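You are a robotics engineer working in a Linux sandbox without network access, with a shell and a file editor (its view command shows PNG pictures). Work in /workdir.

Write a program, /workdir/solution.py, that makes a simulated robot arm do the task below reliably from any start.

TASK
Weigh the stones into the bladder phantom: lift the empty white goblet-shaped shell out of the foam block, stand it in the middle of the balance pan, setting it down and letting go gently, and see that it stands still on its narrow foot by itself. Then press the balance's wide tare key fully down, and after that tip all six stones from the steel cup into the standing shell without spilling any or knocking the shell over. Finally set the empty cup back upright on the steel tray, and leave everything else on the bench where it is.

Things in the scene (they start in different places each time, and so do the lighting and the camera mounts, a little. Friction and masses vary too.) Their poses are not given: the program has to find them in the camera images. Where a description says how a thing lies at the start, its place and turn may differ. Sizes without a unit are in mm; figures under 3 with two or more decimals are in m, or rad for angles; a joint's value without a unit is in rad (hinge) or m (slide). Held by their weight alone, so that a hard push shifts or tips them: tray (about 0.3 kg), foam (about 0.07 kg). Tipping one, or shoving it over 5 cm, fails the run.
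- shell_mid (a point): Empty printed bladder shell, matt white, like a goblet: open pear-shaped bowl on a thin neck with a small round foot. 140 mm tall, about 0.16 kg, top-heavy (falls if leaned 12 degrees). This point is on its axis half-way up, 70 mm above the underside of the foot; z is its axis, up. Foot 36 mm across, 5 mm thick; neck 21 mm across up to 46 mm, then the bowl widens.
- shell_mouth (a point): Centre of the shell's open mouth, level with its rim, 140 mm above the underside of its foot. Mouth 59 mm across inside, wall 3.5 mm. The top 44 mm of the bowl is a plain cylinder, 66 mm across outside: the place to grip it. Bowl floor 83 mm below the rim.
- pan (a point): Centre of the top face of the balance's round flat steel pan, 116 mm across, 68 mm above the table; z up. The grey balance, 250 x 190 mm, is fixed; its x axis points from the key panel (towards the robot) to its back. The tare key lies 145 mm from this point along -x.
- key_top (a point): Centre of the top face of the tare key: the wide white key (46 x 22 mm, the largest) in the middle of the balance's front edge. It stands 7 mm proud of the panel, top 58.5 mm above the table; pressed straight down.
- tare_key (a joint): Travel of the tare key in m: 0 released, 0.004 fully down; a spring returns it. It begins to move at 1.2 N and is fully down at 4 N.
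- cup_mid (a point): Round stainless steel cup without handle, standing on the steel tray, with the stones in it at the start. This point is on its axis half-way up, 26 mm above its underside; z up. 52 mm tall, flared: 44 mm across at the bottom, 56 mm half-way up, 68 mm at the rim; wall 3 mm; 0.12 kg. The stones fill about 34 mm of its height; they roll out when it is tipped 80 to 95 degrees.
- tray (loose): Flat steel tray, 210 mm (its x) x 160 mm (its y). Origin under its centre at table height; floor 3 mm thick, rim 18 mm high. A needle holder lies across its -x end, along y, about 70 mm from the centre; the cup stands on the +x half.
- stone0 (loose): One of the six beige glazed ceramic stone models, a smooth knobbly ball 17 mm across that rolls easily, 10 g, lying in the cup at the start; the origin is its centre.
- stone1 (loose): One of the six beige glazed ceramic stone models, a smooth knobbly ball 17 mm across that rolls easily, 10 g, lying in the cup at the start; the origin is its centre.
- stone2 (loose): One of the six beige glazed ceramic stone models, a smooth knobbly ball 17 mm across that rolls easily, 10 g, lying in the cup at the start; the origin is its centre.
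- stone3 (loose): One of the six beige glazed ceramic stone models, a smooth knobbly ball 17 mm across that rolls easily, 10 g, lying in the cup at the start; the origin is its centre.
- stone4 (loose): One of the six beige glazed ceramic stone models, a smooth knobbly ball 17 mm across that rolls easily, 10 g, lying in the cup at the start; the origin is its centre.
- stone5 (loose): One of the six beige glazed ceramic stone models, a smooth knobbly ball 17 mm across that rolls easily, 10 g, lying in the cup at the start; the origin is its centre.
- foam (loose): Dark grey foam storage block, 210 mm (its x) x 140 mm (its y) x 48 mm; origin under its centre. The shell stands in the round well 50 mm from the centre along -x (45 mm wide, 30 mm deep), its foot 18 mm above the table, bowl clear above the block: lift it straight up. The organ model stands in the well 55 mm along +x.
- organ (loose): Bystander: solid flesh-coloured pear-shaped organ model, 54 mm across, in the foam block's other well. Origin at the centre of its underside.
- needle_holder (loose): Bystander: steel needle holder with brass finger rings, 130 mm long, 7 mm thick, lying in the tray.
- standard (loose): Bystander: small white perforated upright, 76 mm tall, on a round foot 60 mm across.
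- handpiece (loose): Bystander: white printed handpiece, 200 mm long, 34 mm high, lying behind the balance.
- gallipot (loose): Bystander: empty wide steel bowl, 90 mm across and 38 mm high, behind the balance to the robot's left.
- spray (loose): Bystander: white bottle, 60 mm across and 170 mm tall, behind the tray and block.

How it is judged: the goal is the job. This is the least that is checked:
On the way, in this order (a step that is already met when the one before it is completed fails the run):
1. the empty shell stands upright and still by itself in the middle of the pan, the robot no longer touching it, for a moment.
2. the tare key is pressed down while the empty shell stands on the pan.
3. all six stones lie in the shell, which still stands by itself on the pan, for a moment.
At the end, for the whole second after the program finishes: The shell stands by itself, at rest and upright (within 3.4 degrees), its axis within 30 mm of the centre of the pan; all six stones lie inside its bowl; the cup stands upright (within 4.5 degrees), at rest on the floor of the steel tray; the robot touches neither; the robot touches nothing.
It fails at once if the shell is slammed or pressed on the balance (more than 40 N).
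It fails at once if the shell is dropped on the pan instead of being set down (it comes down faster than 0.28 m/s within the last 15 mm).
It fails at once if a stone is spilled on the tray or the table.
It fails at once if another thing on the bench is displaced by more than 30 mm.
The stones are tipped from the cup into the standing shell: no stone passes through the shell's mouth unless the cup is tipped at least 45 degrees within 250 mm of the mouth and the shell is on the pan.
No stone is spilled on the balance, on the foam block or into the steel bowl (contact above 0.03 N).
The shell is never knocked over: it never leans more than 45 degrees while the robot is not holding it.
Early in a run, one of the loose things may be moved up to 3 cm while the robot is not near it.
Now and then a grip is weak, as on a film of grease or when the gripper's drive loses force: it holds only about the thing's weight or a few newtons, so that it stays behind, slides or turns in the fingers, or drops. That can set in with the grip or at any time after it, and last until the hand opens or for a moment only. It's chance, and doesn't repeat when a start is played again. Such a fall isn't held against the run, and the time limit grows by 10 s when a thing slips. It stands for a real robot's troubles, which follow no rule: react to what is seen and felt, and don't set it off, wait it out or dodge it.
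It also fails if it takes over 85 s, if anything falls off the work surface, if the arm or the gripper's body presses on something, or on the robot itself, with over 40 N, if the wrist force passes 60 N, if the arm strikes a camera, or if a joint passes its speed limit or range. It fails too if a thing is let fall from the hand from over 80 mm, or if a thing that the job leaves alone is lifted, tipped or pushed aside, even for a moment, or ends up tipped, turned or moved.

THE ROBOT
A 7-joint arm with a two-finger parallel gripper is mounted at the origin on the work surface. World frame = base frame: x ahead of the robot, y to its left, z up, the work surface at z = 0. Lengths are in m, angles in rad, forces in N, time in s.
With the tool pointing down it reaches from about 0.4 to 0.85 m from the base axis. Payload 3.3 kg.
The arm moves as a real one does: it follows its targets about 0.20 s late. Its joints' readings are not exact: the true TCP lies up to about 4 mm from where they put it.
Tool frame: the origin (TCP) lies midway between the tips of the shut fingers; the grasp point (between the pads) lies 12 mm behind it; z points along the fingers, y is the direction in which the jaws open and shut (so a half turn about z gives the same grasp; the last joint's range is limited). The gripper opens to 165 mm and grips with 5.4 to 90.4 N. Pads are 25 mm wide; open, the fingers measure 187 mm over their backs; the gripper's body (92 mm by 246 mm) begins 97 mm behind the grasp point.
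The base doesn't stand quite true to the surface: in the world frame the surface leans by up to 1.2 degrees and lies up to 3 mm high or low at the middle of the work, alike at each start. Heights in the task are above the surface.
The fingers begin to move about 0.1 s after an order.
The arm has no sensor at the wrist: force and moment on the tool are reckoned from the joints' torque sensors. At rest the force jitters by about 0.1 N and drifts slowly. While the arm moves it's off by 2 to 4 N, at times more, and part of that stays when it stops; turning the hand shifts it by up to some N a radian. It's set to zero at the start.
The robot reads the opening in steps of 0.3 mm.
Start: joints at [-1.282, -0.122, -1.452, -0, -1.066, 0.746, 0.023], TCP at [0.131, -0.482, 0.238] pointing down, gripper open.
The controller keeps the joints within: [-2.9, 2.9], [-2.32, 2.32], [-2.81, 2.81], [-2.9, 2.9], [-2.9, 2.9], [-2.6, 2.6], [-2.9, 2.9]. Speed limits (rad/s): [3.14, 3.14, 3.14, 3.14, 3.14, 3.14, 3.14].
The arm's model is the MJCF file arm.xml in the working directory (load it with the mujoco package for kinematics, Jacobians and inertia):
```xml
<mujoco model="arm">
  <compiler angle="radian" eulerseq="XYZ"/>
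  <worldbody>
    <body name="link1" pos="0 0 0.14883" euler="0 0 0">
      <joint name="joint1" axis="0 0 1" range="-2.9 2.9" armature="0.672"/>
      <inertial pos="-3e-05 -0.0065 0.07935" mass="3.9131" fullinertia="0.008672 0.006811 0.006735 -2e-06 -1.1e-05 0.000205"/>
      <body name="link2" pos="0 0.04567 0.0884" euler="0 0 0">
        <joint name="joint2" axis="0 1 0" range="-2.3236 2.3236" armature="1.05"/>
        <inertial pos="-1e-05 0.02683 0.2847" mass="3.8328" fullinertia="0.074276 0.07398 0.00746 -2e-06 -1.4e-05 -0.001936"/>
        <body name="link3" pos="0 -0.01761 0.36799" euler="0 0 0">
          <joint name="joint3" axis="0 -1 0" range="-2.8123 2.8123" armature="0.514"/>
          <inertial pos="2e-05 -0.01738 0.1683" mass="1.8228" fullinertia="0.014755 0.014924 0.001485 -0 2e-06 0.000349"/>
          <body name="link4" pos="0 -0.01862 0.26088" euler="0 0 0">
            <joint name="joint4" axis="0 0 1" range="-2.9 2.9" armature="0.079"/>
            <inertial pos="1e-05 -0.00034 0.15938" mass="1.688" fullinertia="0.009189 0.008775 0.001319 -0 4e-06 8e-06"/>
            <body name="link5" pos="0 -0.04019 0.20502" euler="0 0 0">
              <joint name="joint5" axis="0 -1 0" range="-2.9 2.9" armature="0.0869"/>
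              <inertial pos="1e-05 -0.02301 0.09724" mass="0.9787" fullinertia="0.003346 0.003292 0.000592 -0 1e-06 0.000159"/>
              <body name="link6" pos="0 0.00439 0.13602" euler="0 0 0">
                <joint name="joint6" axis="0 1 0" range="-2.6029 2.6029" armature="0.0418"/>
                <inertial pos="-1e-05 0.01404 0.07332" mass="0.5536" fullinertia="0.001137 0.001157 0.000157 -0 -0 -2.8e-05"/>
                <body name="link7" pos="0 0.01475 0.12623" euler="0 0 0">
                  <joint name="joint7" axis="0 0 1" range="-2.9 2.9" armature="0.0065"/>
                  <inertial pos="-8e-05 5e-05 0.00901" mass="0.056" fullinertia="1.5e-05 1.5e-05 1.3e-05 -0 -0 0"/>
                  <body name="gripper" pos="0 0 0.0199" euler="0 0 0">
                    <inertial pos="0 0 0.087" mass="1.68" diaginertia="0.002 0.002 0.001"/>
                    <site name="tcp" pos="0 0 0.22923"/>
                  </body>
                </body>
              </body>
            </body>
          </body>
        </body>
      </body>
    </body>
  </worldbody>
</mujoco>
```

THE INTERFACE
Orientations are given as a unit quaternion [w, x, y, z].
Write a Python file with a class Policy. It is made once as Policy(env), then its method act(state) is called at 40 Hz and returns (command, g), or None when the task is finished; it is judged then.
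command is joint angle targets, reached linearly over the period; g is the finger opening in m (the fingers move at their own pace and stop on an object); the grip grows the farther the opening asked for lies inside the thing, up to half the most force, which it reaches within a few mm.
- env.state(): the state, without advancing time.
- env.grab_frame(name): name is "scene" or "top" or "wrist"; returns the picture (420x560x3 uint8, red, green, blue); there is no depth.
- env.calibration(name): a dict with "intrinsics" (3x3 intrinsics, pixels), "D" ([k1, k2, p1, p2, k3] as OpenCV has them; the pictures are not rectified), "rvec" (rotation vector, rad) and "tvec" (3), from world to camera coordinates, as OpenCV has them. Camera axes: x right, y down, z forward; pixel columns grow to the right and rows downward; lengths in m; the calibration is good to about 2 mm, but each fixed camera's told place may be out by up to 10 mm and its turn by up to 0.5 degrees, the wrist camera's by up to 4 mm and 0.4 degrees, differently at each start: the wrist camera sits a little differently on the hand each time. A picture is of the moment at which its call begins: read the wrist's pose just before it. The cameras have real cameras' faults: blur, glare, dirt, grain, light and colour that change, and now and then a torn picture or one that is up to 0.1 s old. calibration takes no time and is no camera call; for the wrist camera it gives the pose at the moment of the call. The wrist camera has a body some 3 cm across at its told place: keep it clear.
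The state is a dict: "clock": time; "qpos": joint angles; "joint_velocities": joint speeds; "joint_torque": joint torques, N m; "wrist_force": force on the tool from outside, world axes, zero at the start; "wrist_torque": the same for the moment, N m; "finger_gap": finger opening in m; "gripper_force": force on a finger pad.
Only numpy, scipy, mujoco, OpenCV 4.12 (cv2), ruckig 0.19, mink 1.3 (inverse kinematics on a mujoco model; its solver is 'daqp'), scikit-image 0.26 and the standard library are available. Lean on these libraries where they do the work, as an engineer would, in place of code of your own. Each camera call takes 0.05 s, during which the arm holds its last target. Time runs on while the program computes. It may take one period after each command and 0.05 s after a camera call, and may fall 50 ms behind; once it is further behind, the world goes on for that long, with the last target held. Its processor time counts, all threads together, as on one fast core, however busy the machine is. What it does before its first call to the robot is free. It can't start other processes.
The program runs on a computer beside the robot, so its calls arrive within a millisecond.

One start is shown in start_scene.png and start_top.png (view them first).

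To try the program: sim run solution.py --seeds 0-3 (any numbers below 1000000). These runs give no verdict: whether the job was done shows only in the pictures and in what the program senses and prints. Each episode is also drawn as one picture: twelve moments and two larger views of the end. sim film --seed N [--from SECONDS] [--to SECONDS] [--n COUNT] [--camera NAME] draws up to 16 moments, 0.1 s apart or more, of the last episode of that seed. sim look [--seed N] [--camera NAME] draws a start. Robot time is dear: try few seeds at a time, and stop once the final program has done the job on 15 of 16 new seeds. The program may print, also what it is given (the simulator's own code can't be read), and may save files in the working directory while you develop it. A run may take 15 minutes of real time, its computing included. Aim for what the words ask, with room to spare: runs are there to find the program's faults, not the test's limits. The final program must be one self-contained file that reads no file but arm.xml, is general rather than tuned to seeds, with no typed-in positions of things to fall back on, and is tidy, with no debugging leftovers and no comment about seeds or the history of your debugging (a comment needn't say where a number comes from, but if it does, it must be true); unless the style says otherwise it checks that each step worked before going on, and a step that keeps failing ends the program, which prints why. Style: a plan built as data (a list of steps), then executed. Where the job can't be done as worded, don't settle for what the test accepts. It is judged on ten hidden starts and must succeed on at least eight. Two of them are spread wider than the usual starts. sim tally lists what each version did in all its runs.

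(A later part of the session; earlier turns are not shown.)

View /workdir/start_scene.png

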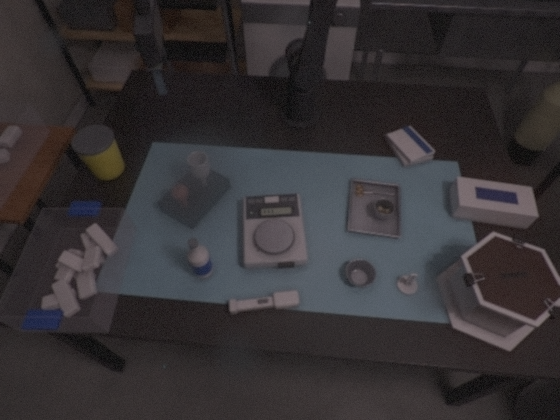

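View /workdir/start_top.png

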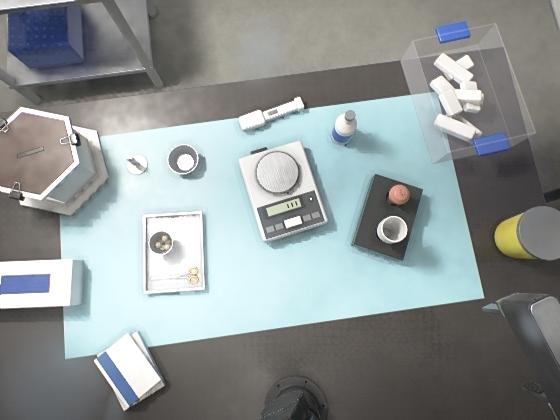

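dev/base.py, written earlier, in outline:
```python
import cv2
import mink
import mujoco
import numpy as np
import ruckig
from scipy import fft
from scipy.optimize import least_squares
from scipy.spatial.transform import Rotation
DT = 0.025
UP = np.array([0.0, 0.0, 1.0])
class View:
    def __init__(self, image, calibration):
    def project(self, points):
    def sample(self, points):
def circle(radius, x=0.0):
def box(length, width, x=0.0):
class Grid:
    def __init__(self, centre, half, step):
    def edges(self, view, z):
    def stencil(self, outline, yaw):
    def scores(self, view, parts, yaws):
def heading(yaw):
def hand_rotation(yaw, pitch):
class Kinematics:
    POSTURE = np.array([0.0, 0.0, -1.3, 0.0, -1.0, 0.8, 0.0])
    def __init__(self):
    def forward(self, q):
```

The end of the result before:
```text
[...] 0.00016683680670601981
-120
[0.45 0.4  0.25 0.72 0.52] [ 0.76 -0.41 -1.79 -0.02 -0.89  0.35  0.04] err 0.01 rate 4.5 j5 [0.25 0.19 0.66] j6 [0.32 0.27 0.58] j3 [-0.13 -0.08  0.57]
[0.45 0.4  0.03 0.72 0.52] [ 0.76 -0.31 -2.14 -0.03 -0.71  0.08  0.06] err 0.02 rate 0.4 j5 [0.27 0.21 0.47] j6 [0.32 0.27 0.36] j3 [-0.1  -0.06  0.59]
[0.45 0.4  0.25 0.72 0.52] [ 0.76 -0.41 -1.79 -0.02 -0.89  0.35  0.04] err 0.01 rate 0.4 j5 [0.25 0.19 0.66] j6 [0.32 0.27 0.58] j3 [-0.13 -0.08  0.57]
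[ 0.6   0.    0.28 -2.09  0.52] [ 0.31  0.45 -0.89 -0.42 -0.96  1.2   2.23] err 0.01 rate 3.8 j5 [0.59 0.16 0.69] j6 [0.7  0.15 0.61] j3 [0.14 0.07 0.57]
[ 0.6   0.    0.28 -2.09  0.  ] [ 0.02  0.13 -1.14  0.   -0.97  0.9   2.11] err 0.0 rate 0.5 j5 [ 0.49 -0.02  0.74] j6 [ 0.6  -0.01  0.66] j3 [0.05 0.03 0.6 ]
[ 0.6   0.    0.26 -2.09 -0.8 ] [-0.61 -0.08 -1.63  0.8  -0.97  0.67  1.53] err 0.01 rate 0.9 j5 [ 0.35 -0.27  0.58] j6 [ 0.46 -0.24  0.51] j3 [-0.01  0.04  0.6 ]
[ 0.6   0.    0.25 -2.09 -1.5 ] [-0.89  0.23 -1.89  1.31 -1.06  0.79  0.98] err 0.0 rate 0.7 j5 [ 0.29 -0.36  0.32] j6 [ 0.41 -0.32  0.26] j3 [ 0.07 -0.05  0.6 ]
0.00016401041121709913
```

```bash
cd /workdir; cp dev/base.py dev/probe1.py; cat >> dev/probe1.py <<'E'
import pickle
G=Grid((0.55,0),(0.4,0.68),0.004)
BAL=[(0.068,circle(.058),.35),(0.058,box(.022,.046,-.145),.15),(0.052,box(.09,.17,-.122),.25),(0.052,box(.25,.19,-.05),.25)]
FOAM=[(0.048,box(.21,.14),.6),(0.158,circle(.032,-.05),.4)]
TRAY=[(0.018,box(.208,.158),1)]
CUP=[(0.055,circle(.033),1)]
def best(S,yaws,mask=None):
    k=np.ones((7,7),'u1')
    T=sum(np.array([cv2.dilate(s,k) for s in Sc]) for Sc in S)+0.2*S[0]
    if mask is not None:T=T*mask
    i=np.unravel_index(T.argmax(),T.shape)
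    return np.r_[G.xy[i[1:]],yaws[i[0]]]
def local(p,xy):
    d=xy-p[:2];c,s=np.cos(p[2]),np.sin(p[2]);return np.abs(d@[[c,-s],[s,c]])
class Policy:
    def __init__(s,env):
        s.env=env;s.K=Kinematics();s.gen=s.main();s.g=0.11;s.log=[];s.shots=[]
    def act(s,st):
        s.st=st
        try: next(s.gen)
        except StopIteration:
            pickle.dump((s.log,s.shots,s.found),open(f'/workdir/data/p1_{s.key}.pkl','wb'));print(s.key);return None
        s.log.append((st,s.q.copy(),s.x.copy()))
        return s.q,s.g
    def move(s,x,v=0.5):
        i=ruckig.InputParameter(5);i.current_position=s.x;i.target_position=x
        i.max_velocity=[v]*3+[2,1.2];i.max_acceleration=[1.2]*3+[5,3];i.max_jerk=[8]*3+[30,20];i.synchronization=ruckig.Synchronization.Phase
        T=ruckig.Trajectory(5);ruckig.Ruckig(5).calculate(i,T)
        for t in np.arange(DT,T.duration+DT,DT):
            s.x=np.array(T.at_time(min(t,T.duration))[0]);s.q=s.K.inverse(s.x[:3],hand_rotation(*s.x[3:]),s.q);yield
    def shot(s,name):
        for _ in range(22):yield
        for _ in range(3):
            st=s.env.state();c=s.env.calibration('wrist');s.shots.append((name,s.env.grab_frame('wrist'),c,st))
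    def main(s):
        V=[View(np.median([s.env.grab_frame(n) for _ in range(3)],0),s.env.calibration(n)) for n in('top','scene')]
        c=s.env.calibration('top');s.key='%.5f'%abs(c['rvec'][0]+c['tvec'][1])
        y1=np.radians(np.arange(-60,61,4));y2=np.radians(np.arange(-90,90,4))
        b=best([G.scores(v,BAL,y1) for v in V],y1)
        free=(local(b,G.xy+0.05*np.array([np.cos(b[2]),np.sin(b[2])]))>[.17,.14]).any(-1)
        f=best([G.scores(v,FOAM,y2) for v in V],y2,free)
        free&=np.linalg.norm(G.xy-f[:2],axis=-1)>.13
        tr=best([G.scores(v,TRAY,y2) for v in V],y2,free)
        c=best([G.scores(v,CUP,[0]) for v in V],[0],(local(tr,G.xy)<[.09,.065]).all(-1))
        sh=f[:2]-.05*heading(f[2])[:2];s.found=(b,sh,c,tr)
        s.q=s.st['qpos'].copy();p,R=s.K.forward(s.q);s.x=np.r_[p,np.arctan2(-R[1,0],-R[0,0]),0]
        m=b[:2]-.06*heading(b[2])[:2]
        yield from s.move(np.r_[m,.24,-1.57,0])
        yield from s.move(np.r_[m,.16,-1.57,0]);yield from s.shot('b1')
        yield from s.move(np.r_[m,.2,-1.57,0])
        yield from s.move(np.r_[m,.2,1.57,0]);yield from s.move(np.r_[m,.16,1.57,0]);yield from s.shot('b2')
        yield from s.move(np.r_[m,.22,1.57,0])
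        yield from s.move(np.r_[sh,.2,np.arctan2(sh[1],sh[0]),0]);yield from s.shot('shell')
        yield from s.move(np.r_[sh,.23,np.arctan2(sh[1],sh[0]),0])
        y=np.arctan2(c[1],c[0])
        yield from s.move(np.r_[c[:2],.23,y,.52])
        yield from s.move(np.r_[c[:2]-.02*heading(y)[:2],.1,y,.52]);yield from s.shot('cup')
E
sim run dev/probe1.py --seeds 9-13 | tee /tmp/o.txt; while read s k; do mv data/p1_$k.pkl data/w$s.pkl 2>/dev/null; done < /tmp/map.txt; python - <<'E'
import pickle,numpy as np,cv2
rows=[]
for s in range(9,14):
    log,shots,f=pickle.load(open(f'data/w{s}.pkl','rb'))
    rows.append(np.hstack([x[1][...,::-1] for x in shots[::3]]))
cv2.imwrite('/tmp/a.png',np.vstack(rows))
E
```

View /tmp/a.png

```text
seed 9: ran (15.8 s, 0.55 s of it while the program computed)
  peaks (forces smoothed over 0.04 s; joint_speed as a share of its limit): {'wrist_N': 3.06, 'joint_speed': 0.64}
  printed:
    2.64861
seed 10: ran (15.26 s, 0.56 s of it while the program computed)
  peaks (forces smoothed over 0.04 s; joint_speed as a share of its limit): {'wrist_N': 3.07, 'joint_speed': 0.79}
  printed:
    2.71982
seed 11: ran (15.78 s, 0.56 s of it while the program computed)
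  peaks (forces smoothed over 0.04 s; joint_speed as a share of its limit): {'wrist_N': 2.5, 'joint_speed': 0.64}
  printed:
    2.74610
seed 12: ran (15.27 s, 0.57 s of it while the program computed)
  peaks (forces smoothed over 0.04 s; joint_speed as a share of its limit): {'wrist_N': 2.5, 'joint_speed': 0.75}
  printed:
    2.70241
seed 13: ran (15.27 s, 0.52 s of it while the program computed)
  peaks (forces smoothed over 0.04 s; joint_speed as a share of its limit): {'wrist_N': 2.9, 'joint_speed': 0.78}
  printed:
    2.68902
seed 9 drawn, picture: /workdir/pics/film_37_9.png
seed 10 drawn, picture: /workdir/pics/film_37_10.png
seed 11 drawn, picture: /workdir/pics/film_37_11.png
seed 12 drawn, picture: /workdir/pics/film_37_12.png
seed 13 drawn, picture: /workdir/pics/film_37_13.png
5 run
```

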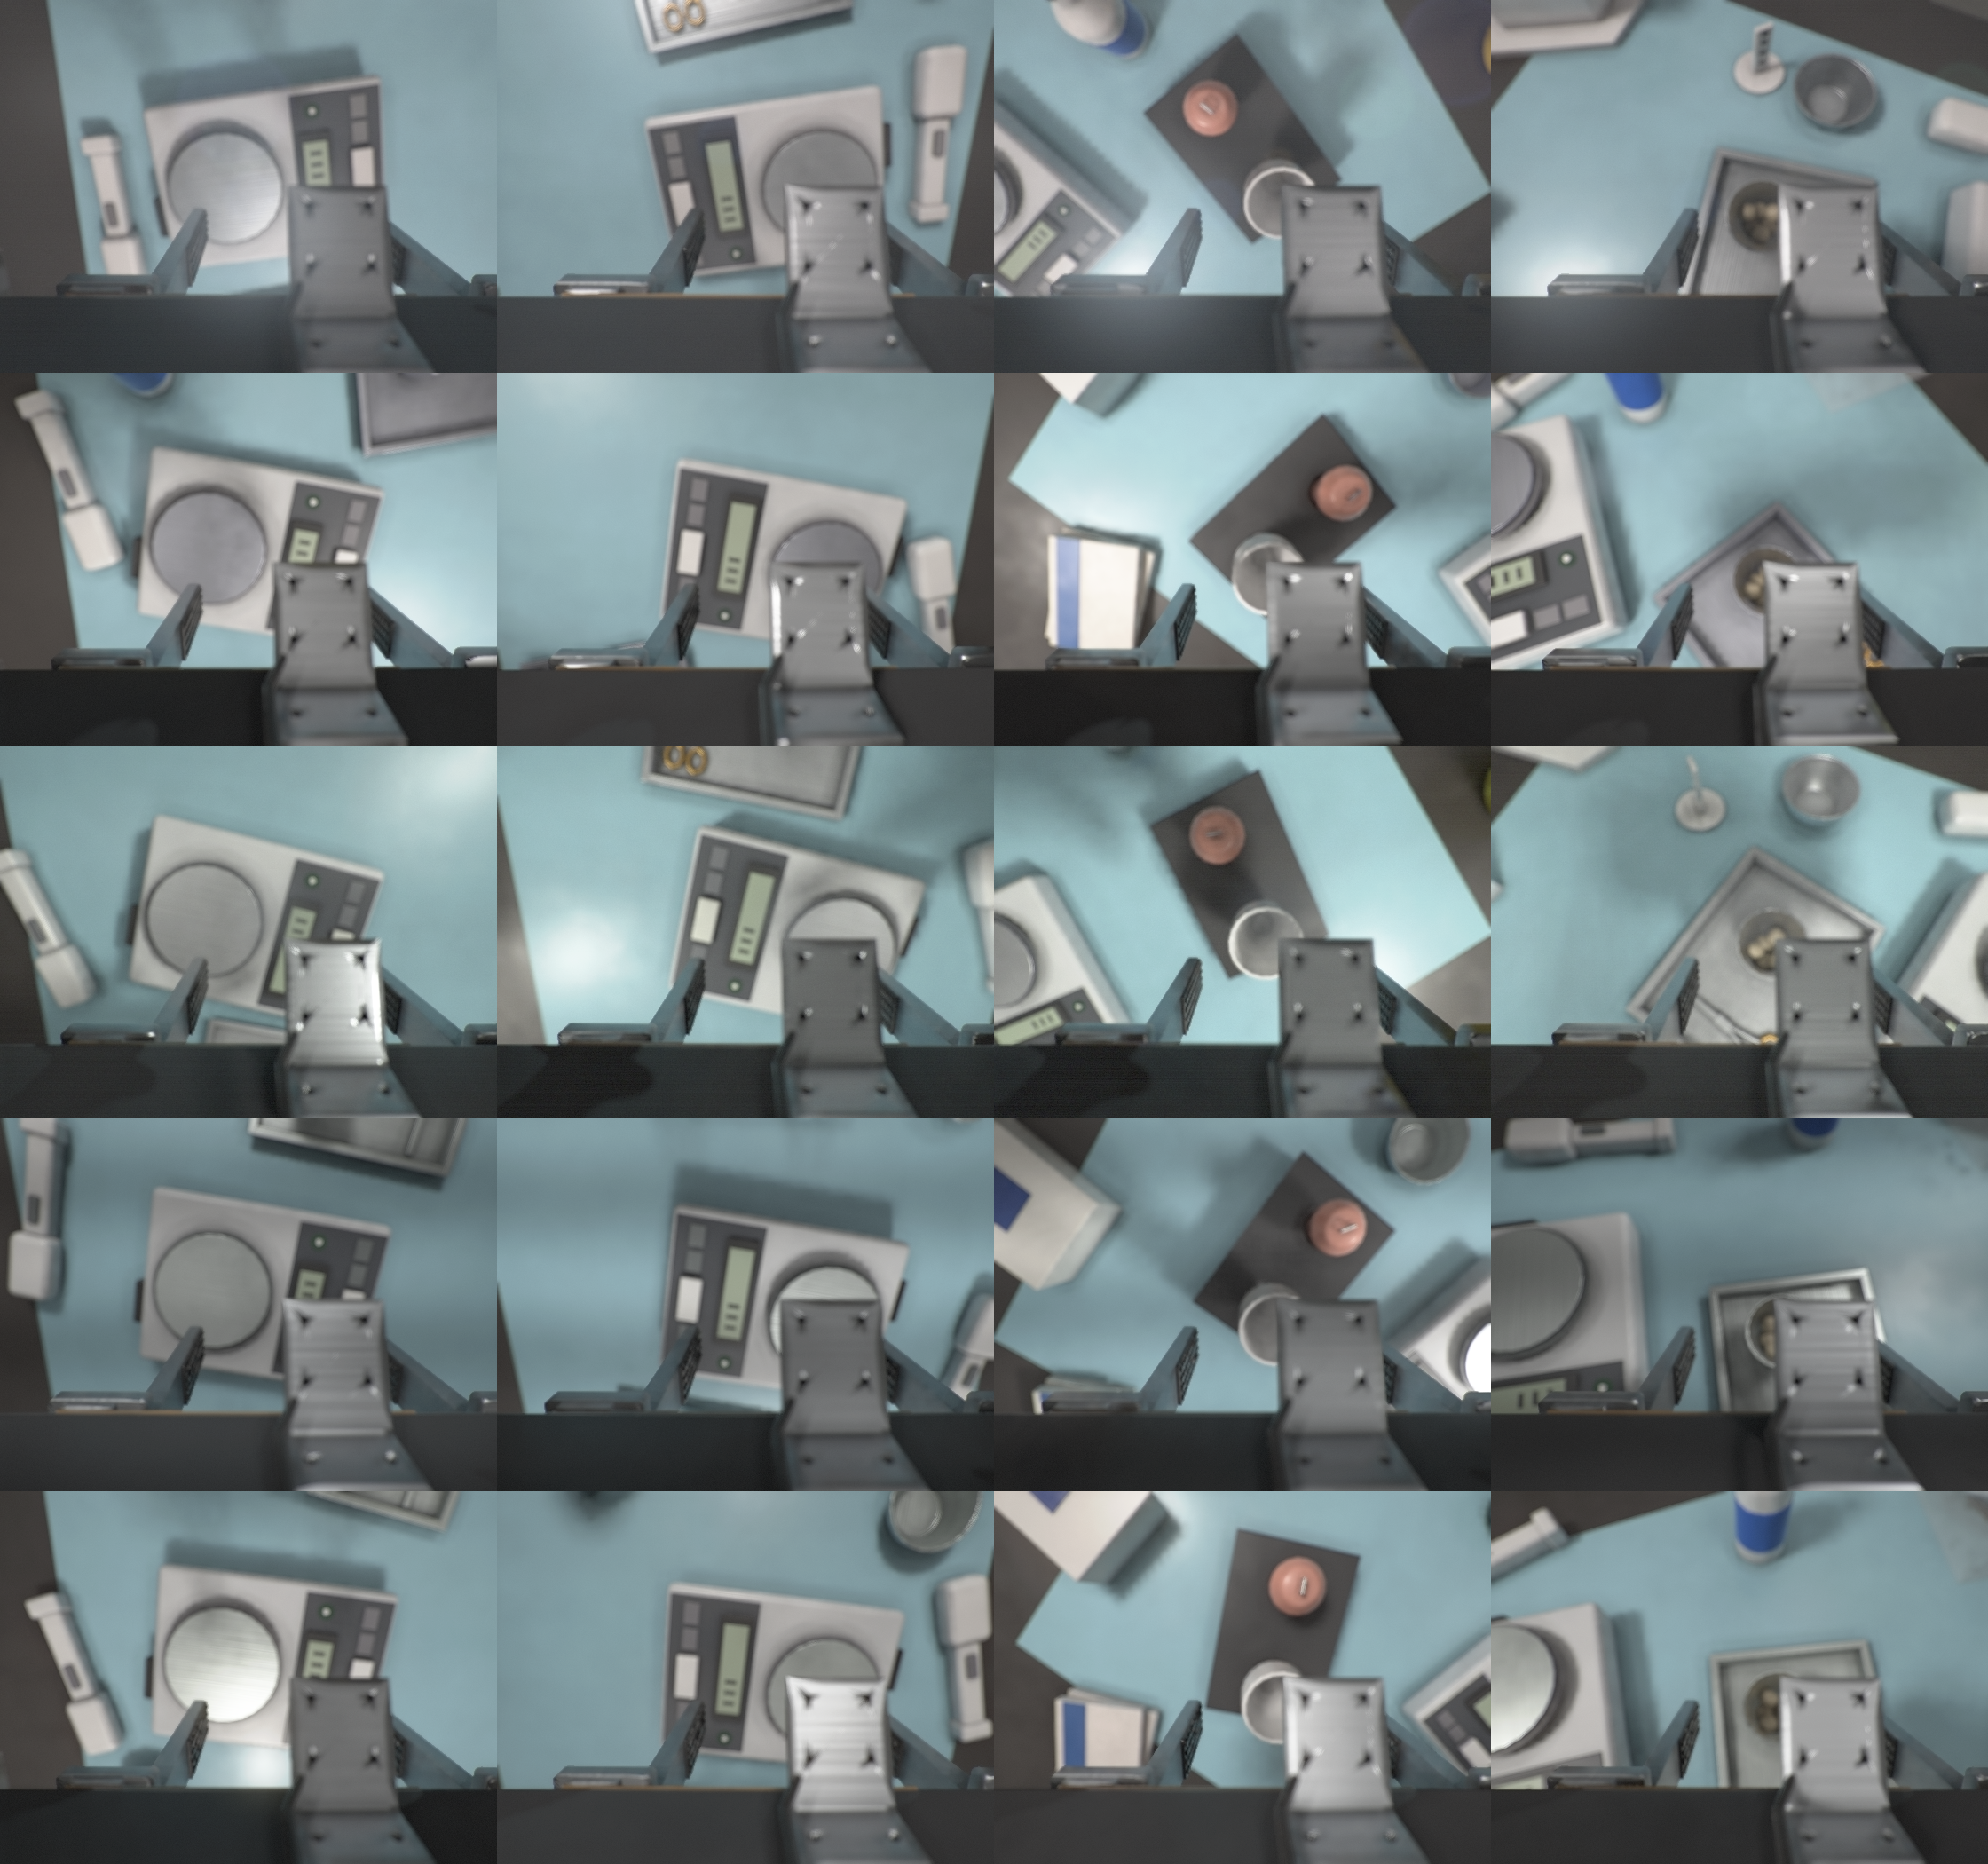

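View /workdir/pics/film_37_10.png

```bash
cd /workdir; cat > dev/t.py <<'E'
from base import *
import pickle
np.set_printoptions(precision=2,suppress=True,linewidth=200)
K=Kinematics()
log,shots,f=pickle.load(open('data/w10.pkl','rb'))
for st,q,x in log[::6]:
    p,R=K.forward(st['qpos']);print(round(st['clock'],2),x*[1e3,1e3,1e3,1,1],(p-x[:3])*1e3,st['wrist_force'],round(st['finger_gap'],4))
for s in range(9,14):
  log,shots,f=pickle.load(open(f'data/w{s}.pkl','rb'))
  for n,im,c,st in shots[::3]:
    v=View(im,c);p,R=K.forward(st['qpos']);print(n,R.T@(v.eye-p)*1e3,np.degrees(Rotation.from_matrix(R.T@v.R.T).as_euler('xyz')))
E
python dev/t.py
```

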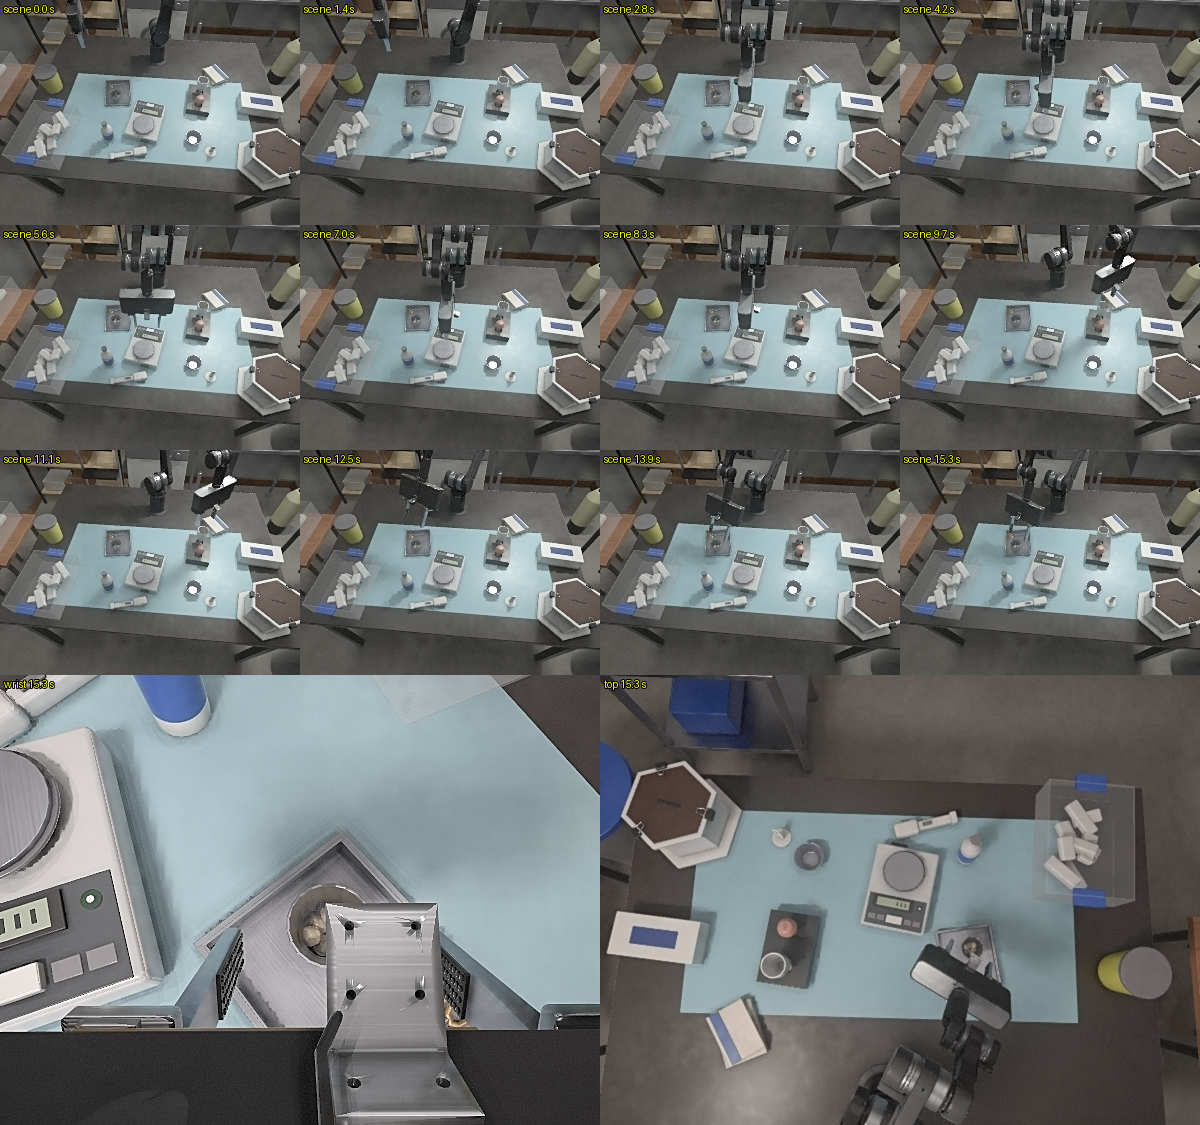

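```text
0.0 [ 130.74 -480.16  235.94   -1.31    0.  ] [-0.02 -0.02 -0.  ] [0. 0. 0.] 0.1652
1.01 [ 137.65 -473.05  236.01   -1.31    0.  ] [-6.84 -7.17 -0.44] [-0.55 -0.52  0.51] 0.1593
1.16 [ 168.27 -441.55  236.29   -1.33    0.  ] [-32.46 -35.01  -0.97] [-1.63 -1.89 -1.09] 0.1235
1.31 [ 224.89 -383.32  236.8    -1.36    0.  ] [-67.17 -70.9   -1.07] [-1.74 -2.56 -1.16] 0.1105
1.46 [ 296.81 -309.35  237.46   -1.4     0.  ] [ -93.01 -100.23   -0.8 ] [-2.22 -2.77 -0.36] 0.11
1.61 [ 369.73 -234.35  238.13   -1.45    0.  ] [ -99.01 -110.99   -0.58] [-0.19 -0.42  0.26] 0.11
1.76 [ 442.65 -159.35  238.79   -1.49    0.  ] [-101.96 -113.99   -1.42] [-0.76 -0.96 -0.48] 0.11
1.91 [510.07 -90.01 239.41  -1.53   0.  ] [ -98.9  -108.3    -1.55] [-0.85 -0.56 -0.39] 0.11
2.06 [554.65 -44.16 239.82  -1.56   0.  ] [-73.99 -83.46  -0.79] [ 1.97  1.72 -1.49] 0.11
2.21 [573.09 -25.18 239.99  -1.57   0.  ] [-41.07 -45.16  -0.85] [1.17 1.54 0.43] 0.11
2.36 [574.58 -23.65 239.98  -1.57   0.  ] [-14.2  -13.3   -1.44] [0.58 1.2  0.19] 0.11
2.51 [574.58 -23.65 232.88  -1.57   0.  ] [-4.61 -1.97  5.89] [-0.29  1.15 -0.02] 0.11
2.66 [574.58 -23.65 204.38  -1.57   0.  ] [-2.04 -0.31 31.94] [-0.07  1.31  2.6 ] 0.11
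2.81 [574.58 -23.65 172.5   -1.57   0.  ] [ 0.22 -0.33 44.36] [0.46 1.4  1.44] 0.11
2.96 [574.58 -23.65 160.33  -1.57   0.  ] [-0.54 -0.31 27.31] [-0.29  0.77 -0.07] 0.11
3.11 [574.58 -23.65 160.    -1.57   0.  ] [-0.78 -0.3   8.32] [-0.86 -0.12 -0.85] 0.11
3.26 [574.58 -23.65 160.    -1.57   0.  ] [-0.13 -0.32  2.39] [-0.49  0.17  1.13] 0.11
3.41 [574.58 -23.65 160.    -1.57   0.  ] [ 0.16 -0.21  0.95] [-0.5   0.96  2.02] 0.11
3.56 [574.58 -23.65 160.    -1.57   0.  ] [ 0.15 -0.09  0.48] [-0.    1.12  0.72] 0.11
3.86 [574.58 -23.65 162.6   -1.57   0.  ] [ 0.03 -0.01 -2.47] [0.25 0.81 1.39] 0.11
4.01 [574.58 -23.65 180.52  -1.57   0.  ] [ -0.3    0.01 -20.13] [ 0.25  0.57 -0.38] 0.11
4.16 [574.58 -23.65 197.82  -1.57   0.  ] [ -0.51   0.01 -26.58] [-1.34 -0.07 -0.8 ] 0.11
4.31 [574.58 -23.65 200.    -1.57   0.  ] [  0.51  -0.02 -11.68] [-0.57  1.56  0.35] 0.11
4.46 [574.58 -23.65 200.    -1.54   0.  ] [ 0.46 -0.02 -3.12] [-0.64 -1.   -0.39] 0.11
4.61 [574.58 -23.65 200.    -1.42   0.  ] [-0.01 -0.01 -1.08] [-0.7  -0.32 -1.08] 0.11
4.76 [574.58 -23.65 200.    -1.18   0.  ] [-0.12 -0.   -0.58] [-1.14  0.62 -1.62] 0.11
4.91 [574.58 -23.65 200.    -0.89   0.  ] [-0.15  0.   -0.48] [-0.42 -1.01 -2.33] 0.11
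5.06 [574.58 -23.65 200.    -0.59   0.  ] [-0.15 -0.   -0.45] [-0.71 -0.28 -0.86] 0.11
5.21 [574.58 -23.65 200.    -0.29   0.  ] [-0.16  0.   -0.44] [-1.68 -1.29 -0.69] 0.11
5.36 [574.58 -23.65 200.     0.01   0.  ] [-0.16 -0.   -0.44] [-1.43 -2.36 -1.03] 0.11
5.51 [574.58 -23.65 200.     0.31   0.  ] [-0.16 -0.   -0.44] [ 0.17 -1.45 -0.69] 0.11
5.66 [574.58 -23.65 200.     0.61   0.  ] [-0.16 -0.   -0.44] [ 0.84 -2.14 -0.13] 0.11
5.81 [574.58 -23.65 200.     0.91   0.  ] [-0.16 -0.   -0.44] [ 1.9  -1.54 -1.37] 0.11
5.96 [574.58 -23.65 200.     1.21   0.  ] [-0.16 -0.   -0.43] [ 2.8  -2.28 -0.57] 0.11
6.11 [574.58 -23.65 200.     1.43   0.  ] [-0.16 -0.   -0.44] [ 2.06 -2.7  -0.23] 0.11
6.26 [574.58 -23.65 200.     1.55   0.  ] [-0.16 -0.   -0.44] [ 1.74 -0.54 -1.26] 0.11
6.41 [574.58 -23.65 200.     1.57   0.  ] [-0.16 -0.   -0.44] [ 2.64 -0.62  0.05] 0.11
6.56 [574.58 -23.65 197.4    1.57   0.  ] [-0.16 -0.    2.17] [ 3.43 -1.87  0.79] 0.11
6.71 [574.58 -23.65 179.48   1.57   0.  ] [ 0.27 -0.02 19.75] [ 3.39 -1.87  1.51] 0.11
6.86 [574.58 -23.65 162.18   1.57   0.  ] [ 0.44 -0.02 25.78] [ 2.82 -1.37 -0.07] 0.11
7.01 [574.58 -23.65 160.     1.57   0.  ] [-0.16  0.   11.83] [ 2.87 -1.74 -0.48] 0.11
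7.16 [574.58 -23.65 160.     1.57   0.  ] [-0.27  0.    3.5 ] [ 3.59 -1.86 -0.07] 0.11
7.31 [574.58 -23.65 160.     1.57   0.  ] [ 0.08 -0.01  1.24] [ 3.47 -1.55  1.2 ] 0.11
7.46 [574.58 -23.65 160.     1.57   0.  ] [ 0.12 -0.01  0.52] [ 3.06 -0.99  1.58] 0.11
7.76 [574.58 -23.65 160.56   1.57   0.  ] [ 0.04 -0.   -0.49] [ 2.55 -1.36  1.18] 0.11
7.91 [574.58 -23.65 174.27   1.57   0.  ] [  0.03  -0.01 -14.21] [ 2.54 -1.38  1.26] 0.11
8.06 [574.58 -23.65 202.03   1.57   0.  ] [ -0.84   0.02 -35.18] [ 2.66 -0.89 -1.86] 0.11
8.21 [574.58 -23.65 218.79   1.57   0.  ] [  0.08  -0.01 -30.12] [ 2.75 -1.56 -1.34] 0.11
8.36 [574.47 -23.48 219.99   1.57   0.  ] [  1.15  -0.2  -10.2 ] [ 3.16 -1.28  1.58] 0.11
8.51 [567.31 -13.15 219.35   1.54   0.  ] [  7.49 -10.32  -1.97] [ 2.97 -1.69  0.32] 0.11
8.66 [542.37  22.85 217.1    1.44   0.  ] [ 29.71 -42.97   3.35] [ 4.58 -4.56  2.01] 0.11
8.81 [499.25  85.08 213.22   1.28   0.  ] [ 55.12 -77.03   6.44] [ 3.86 -5.25 -0.39] 0.11
8.96 [447.57 159.68 208.57   1.07   0.  ] [ 73.23 -99.54   8.66] [ 2.62 -3.22  0.9 ] 0.11
9.11 [399.27 229.4  204.23   0.88   0.  ] [  76.28 -100.05    9.35] [ 3.25 -3.35 -0.01] 0.11
9.26 [367.04 275.92 201.33   0.76   0.  ] [ 58.77 -75.31   7.9 ] [ 2.25 -1.04 -1.07] 0.11
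9.41 [353.45 295.53 200.11   0.71   0.  ] [ 33.33 -41.55   5.45] [ 1.02 -1.39  0.66] 0.11
9.56 [352.27 297.23 200.     0.7    0.  ] [ 11.24 -13.26   3.35] [ 0.63 -0.72 -1.26] 0.11
9.71 [352.27 297.23 200.     0.7    0.  ] [ 2.47 -2.84  2.48] [ 1.12 -2.02  1.31] 0.11
9.86 [352.27 297.23 200.     0.7    0.  ] [ 0.21 -0.64  1.45] [ 0.86 -2.21  0.76] 0.11
10.01 [352.27 297.23 200.     0.7    0.  ] [-0.11 -0.47  0.76] [ 0.88 -2.39  1.15] 0.11
10.31 [352.27 297.23 200.56   0.7    0.  ] [ 0.03 -0.18 -0.16] [ 0.68 -2.01  0.63] 0.11
10.46 [352.27 297.23 212.38   0.7    0.  ] [  0.01  -0.1  -11.98] [ 0.81 -1.89  0.4 ] 0.11
10.61 [352.27 297.23 227.8    0.7    0.  ] [ -0.19  -0.2  -20.95] [ 1.54 -2.06 -0.25] 0.11
10.76 [352.28 297.21 230.     0.7    0.  ] [ 0.36  0.35 -9.17] [ 1.5  -2.18  1.41] 0.11
10.91 [353.15 290.1  230.     0.68   0.01] [-0.55  7.35 -2.24] [ 0.79 -2.91  1.34] 0.11
11.06 [357.03 258.6  230.     0.61   0.04] [-2.56 35.69 -0.16] [ 0.85  0.66 -0.84] 0.11
11.21 [364.21 200.37 230.     0.48   0.09] [-7.37 71.05  0.54] [ 1.33 -0.06 -0.95] 0.11
11.36 [373.33 126.39 230.     0.31   0.17] [-9.69 98.11  1.55] [ 1.78 -0.39 -1.36] 0.11
11.51 [382.58  51.39 230.     0.14   0.24] [-10.76 106.37   2.25] [ 1.8  -1.58 -0.  ] 0.11
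11.66 [391.82 -23.61 230.    -0.03   0.31] [-10.25 108.82   2.23] [ 1.4  -0.69 -0.91] 0.11
11.81 [401.06 -98.61 230.    -0.2    0.39] [-10.42 109.38   1.6 ] [ 0.69 -2.03  0.64] 0.11
11.96 [ 409.65 -168.29  230.     -0.36    0.45] [-10.7  104.83   0.58] [ 1.8  -1.51 -0.23] 0.11
12.11 [ 415.38 -214.76  230.     -0.47    0.5 ] [-8.41 80.35  0.17] [ 0.79 -2.13  0.28] 0.11
12.26 [ 417.79 -234.31  230.     -0.51    0.52] [-5.81 44.64  0.75] [-0.28 -3.5  -1.13] 0.11
12.41 [ 418.   -236.    229.98   -0.51    0.52] [-3.53 14.72  0.89] [ 0.69 -4.15  0.46] 0.11
12.56 [ 417.05 -235.46  222.88   -0.51    0.52] [-0.5   3.32  7.64] [-0.64 -1.43 -0.18] 0.11
12.71 [ 412.87 -233.1   191.7    -0.51    0.52] [ 4.5  -1.56 33.25] [ 0.88 -2.19  2.08] 0.11
12.86 [ 406.7  -229.62  145.66   -0.51    0.52] [ 8.1  -4.24 57.01] [ 0.22 -2.91  2.36] 0.11
13.01 [ 401.99 -226.96  110.52   -0.51    0.52] [ 7.07 -4.36 53.47] [ 0.15 -2.25 -0.18] 0.11
13.16 [ 400.61 -226.18  100.17   -0.51    0.52] [ 2.37 -1.83 25.87] [ 1.07 -1.65 -1.12] 0.11
13.31 [ 400.58 -226.17  100.     -0.51    0.52] [-0.43 -0.03  6.1 ] [-0.29 -1.71 -2.41] 0.11
13.46 [ 400.58 -226.17  100.     -0.51    0.52] [ 0.22 -0.05  1.79] [ 0.69 -1.67 -0.87] 0.11
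13.61 [ 400.58 -226.17  100.     -0.51    0.52] [0.46 0.08 0.87] [ 0.56 -1.39  0.22] 0.11
13.76 [ 400.58 -226.17  100.     -0.51    0.52] [0.44 0.17 0.49] [ 0.29 -1.6   0.51] 0.11
b1 [ -82.61   21.29 -209.44] [-14.58  -0.04 -90.04]
b2 [ -82.62   21.29 -209.44] [-14.58  -0.04 -90.04]
shell [ -82.61   21.29 -209.44] [-14.58  -0.04 -90.04]
cup [ -82.61   21.29 -209.44] [-14.58  -0.04 -90.04]
b1 [ -82.61   21.29 -209.45] [-14.58  -0.04 -90.04]
b2 [ -82.61   21.29 -209.44] [-14.58  -0.04 -90.04]
shell [ -82.61   21.29 -209.44] [-14.58  -0.04 -90.04]
cup [ -82.61   21.29 -209.44] [-14.58  -0.04 -90.04]
b1 [ -82.61   21.29 -209.44] [-14.58  -0.04 -90.04]
b2 [ -82.61   21.29 -209.44] [-14.58  -0.04 -90.04]
shell [ -82.61   21.29 -209.44] [-14.58  -0.04 -90.04]
cup [ -82.61   21.29 -209.44] [-14.58  -0.04 -90.04]
b1 [ -82.61   21.29 -209.45] [-14.58  -0.04 -90.04]
b2 [ -82.62   21.29 -209.45] [-14.58  -0.04 -90.04]
shell [ -82.61   21.29 -209.44] [-14.58  -0.04 -90.04]
cup [ -82.61   21.29 -209.44] [-14.58  -0.04 -90.04]
b1 [ -82.62   21.29 -209.44] [-14.58  -0.04 -90.04]
b2 [ -82.61   21.29 -209.44] [-14.58  -0.04 -90.04]
shell [ -82.61   21.29 -209.44] [-14.58  -0.04 -90.04]
cup [ -82.62   21.29 -209.44] [-14.58  -0.04 -90.04]
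```

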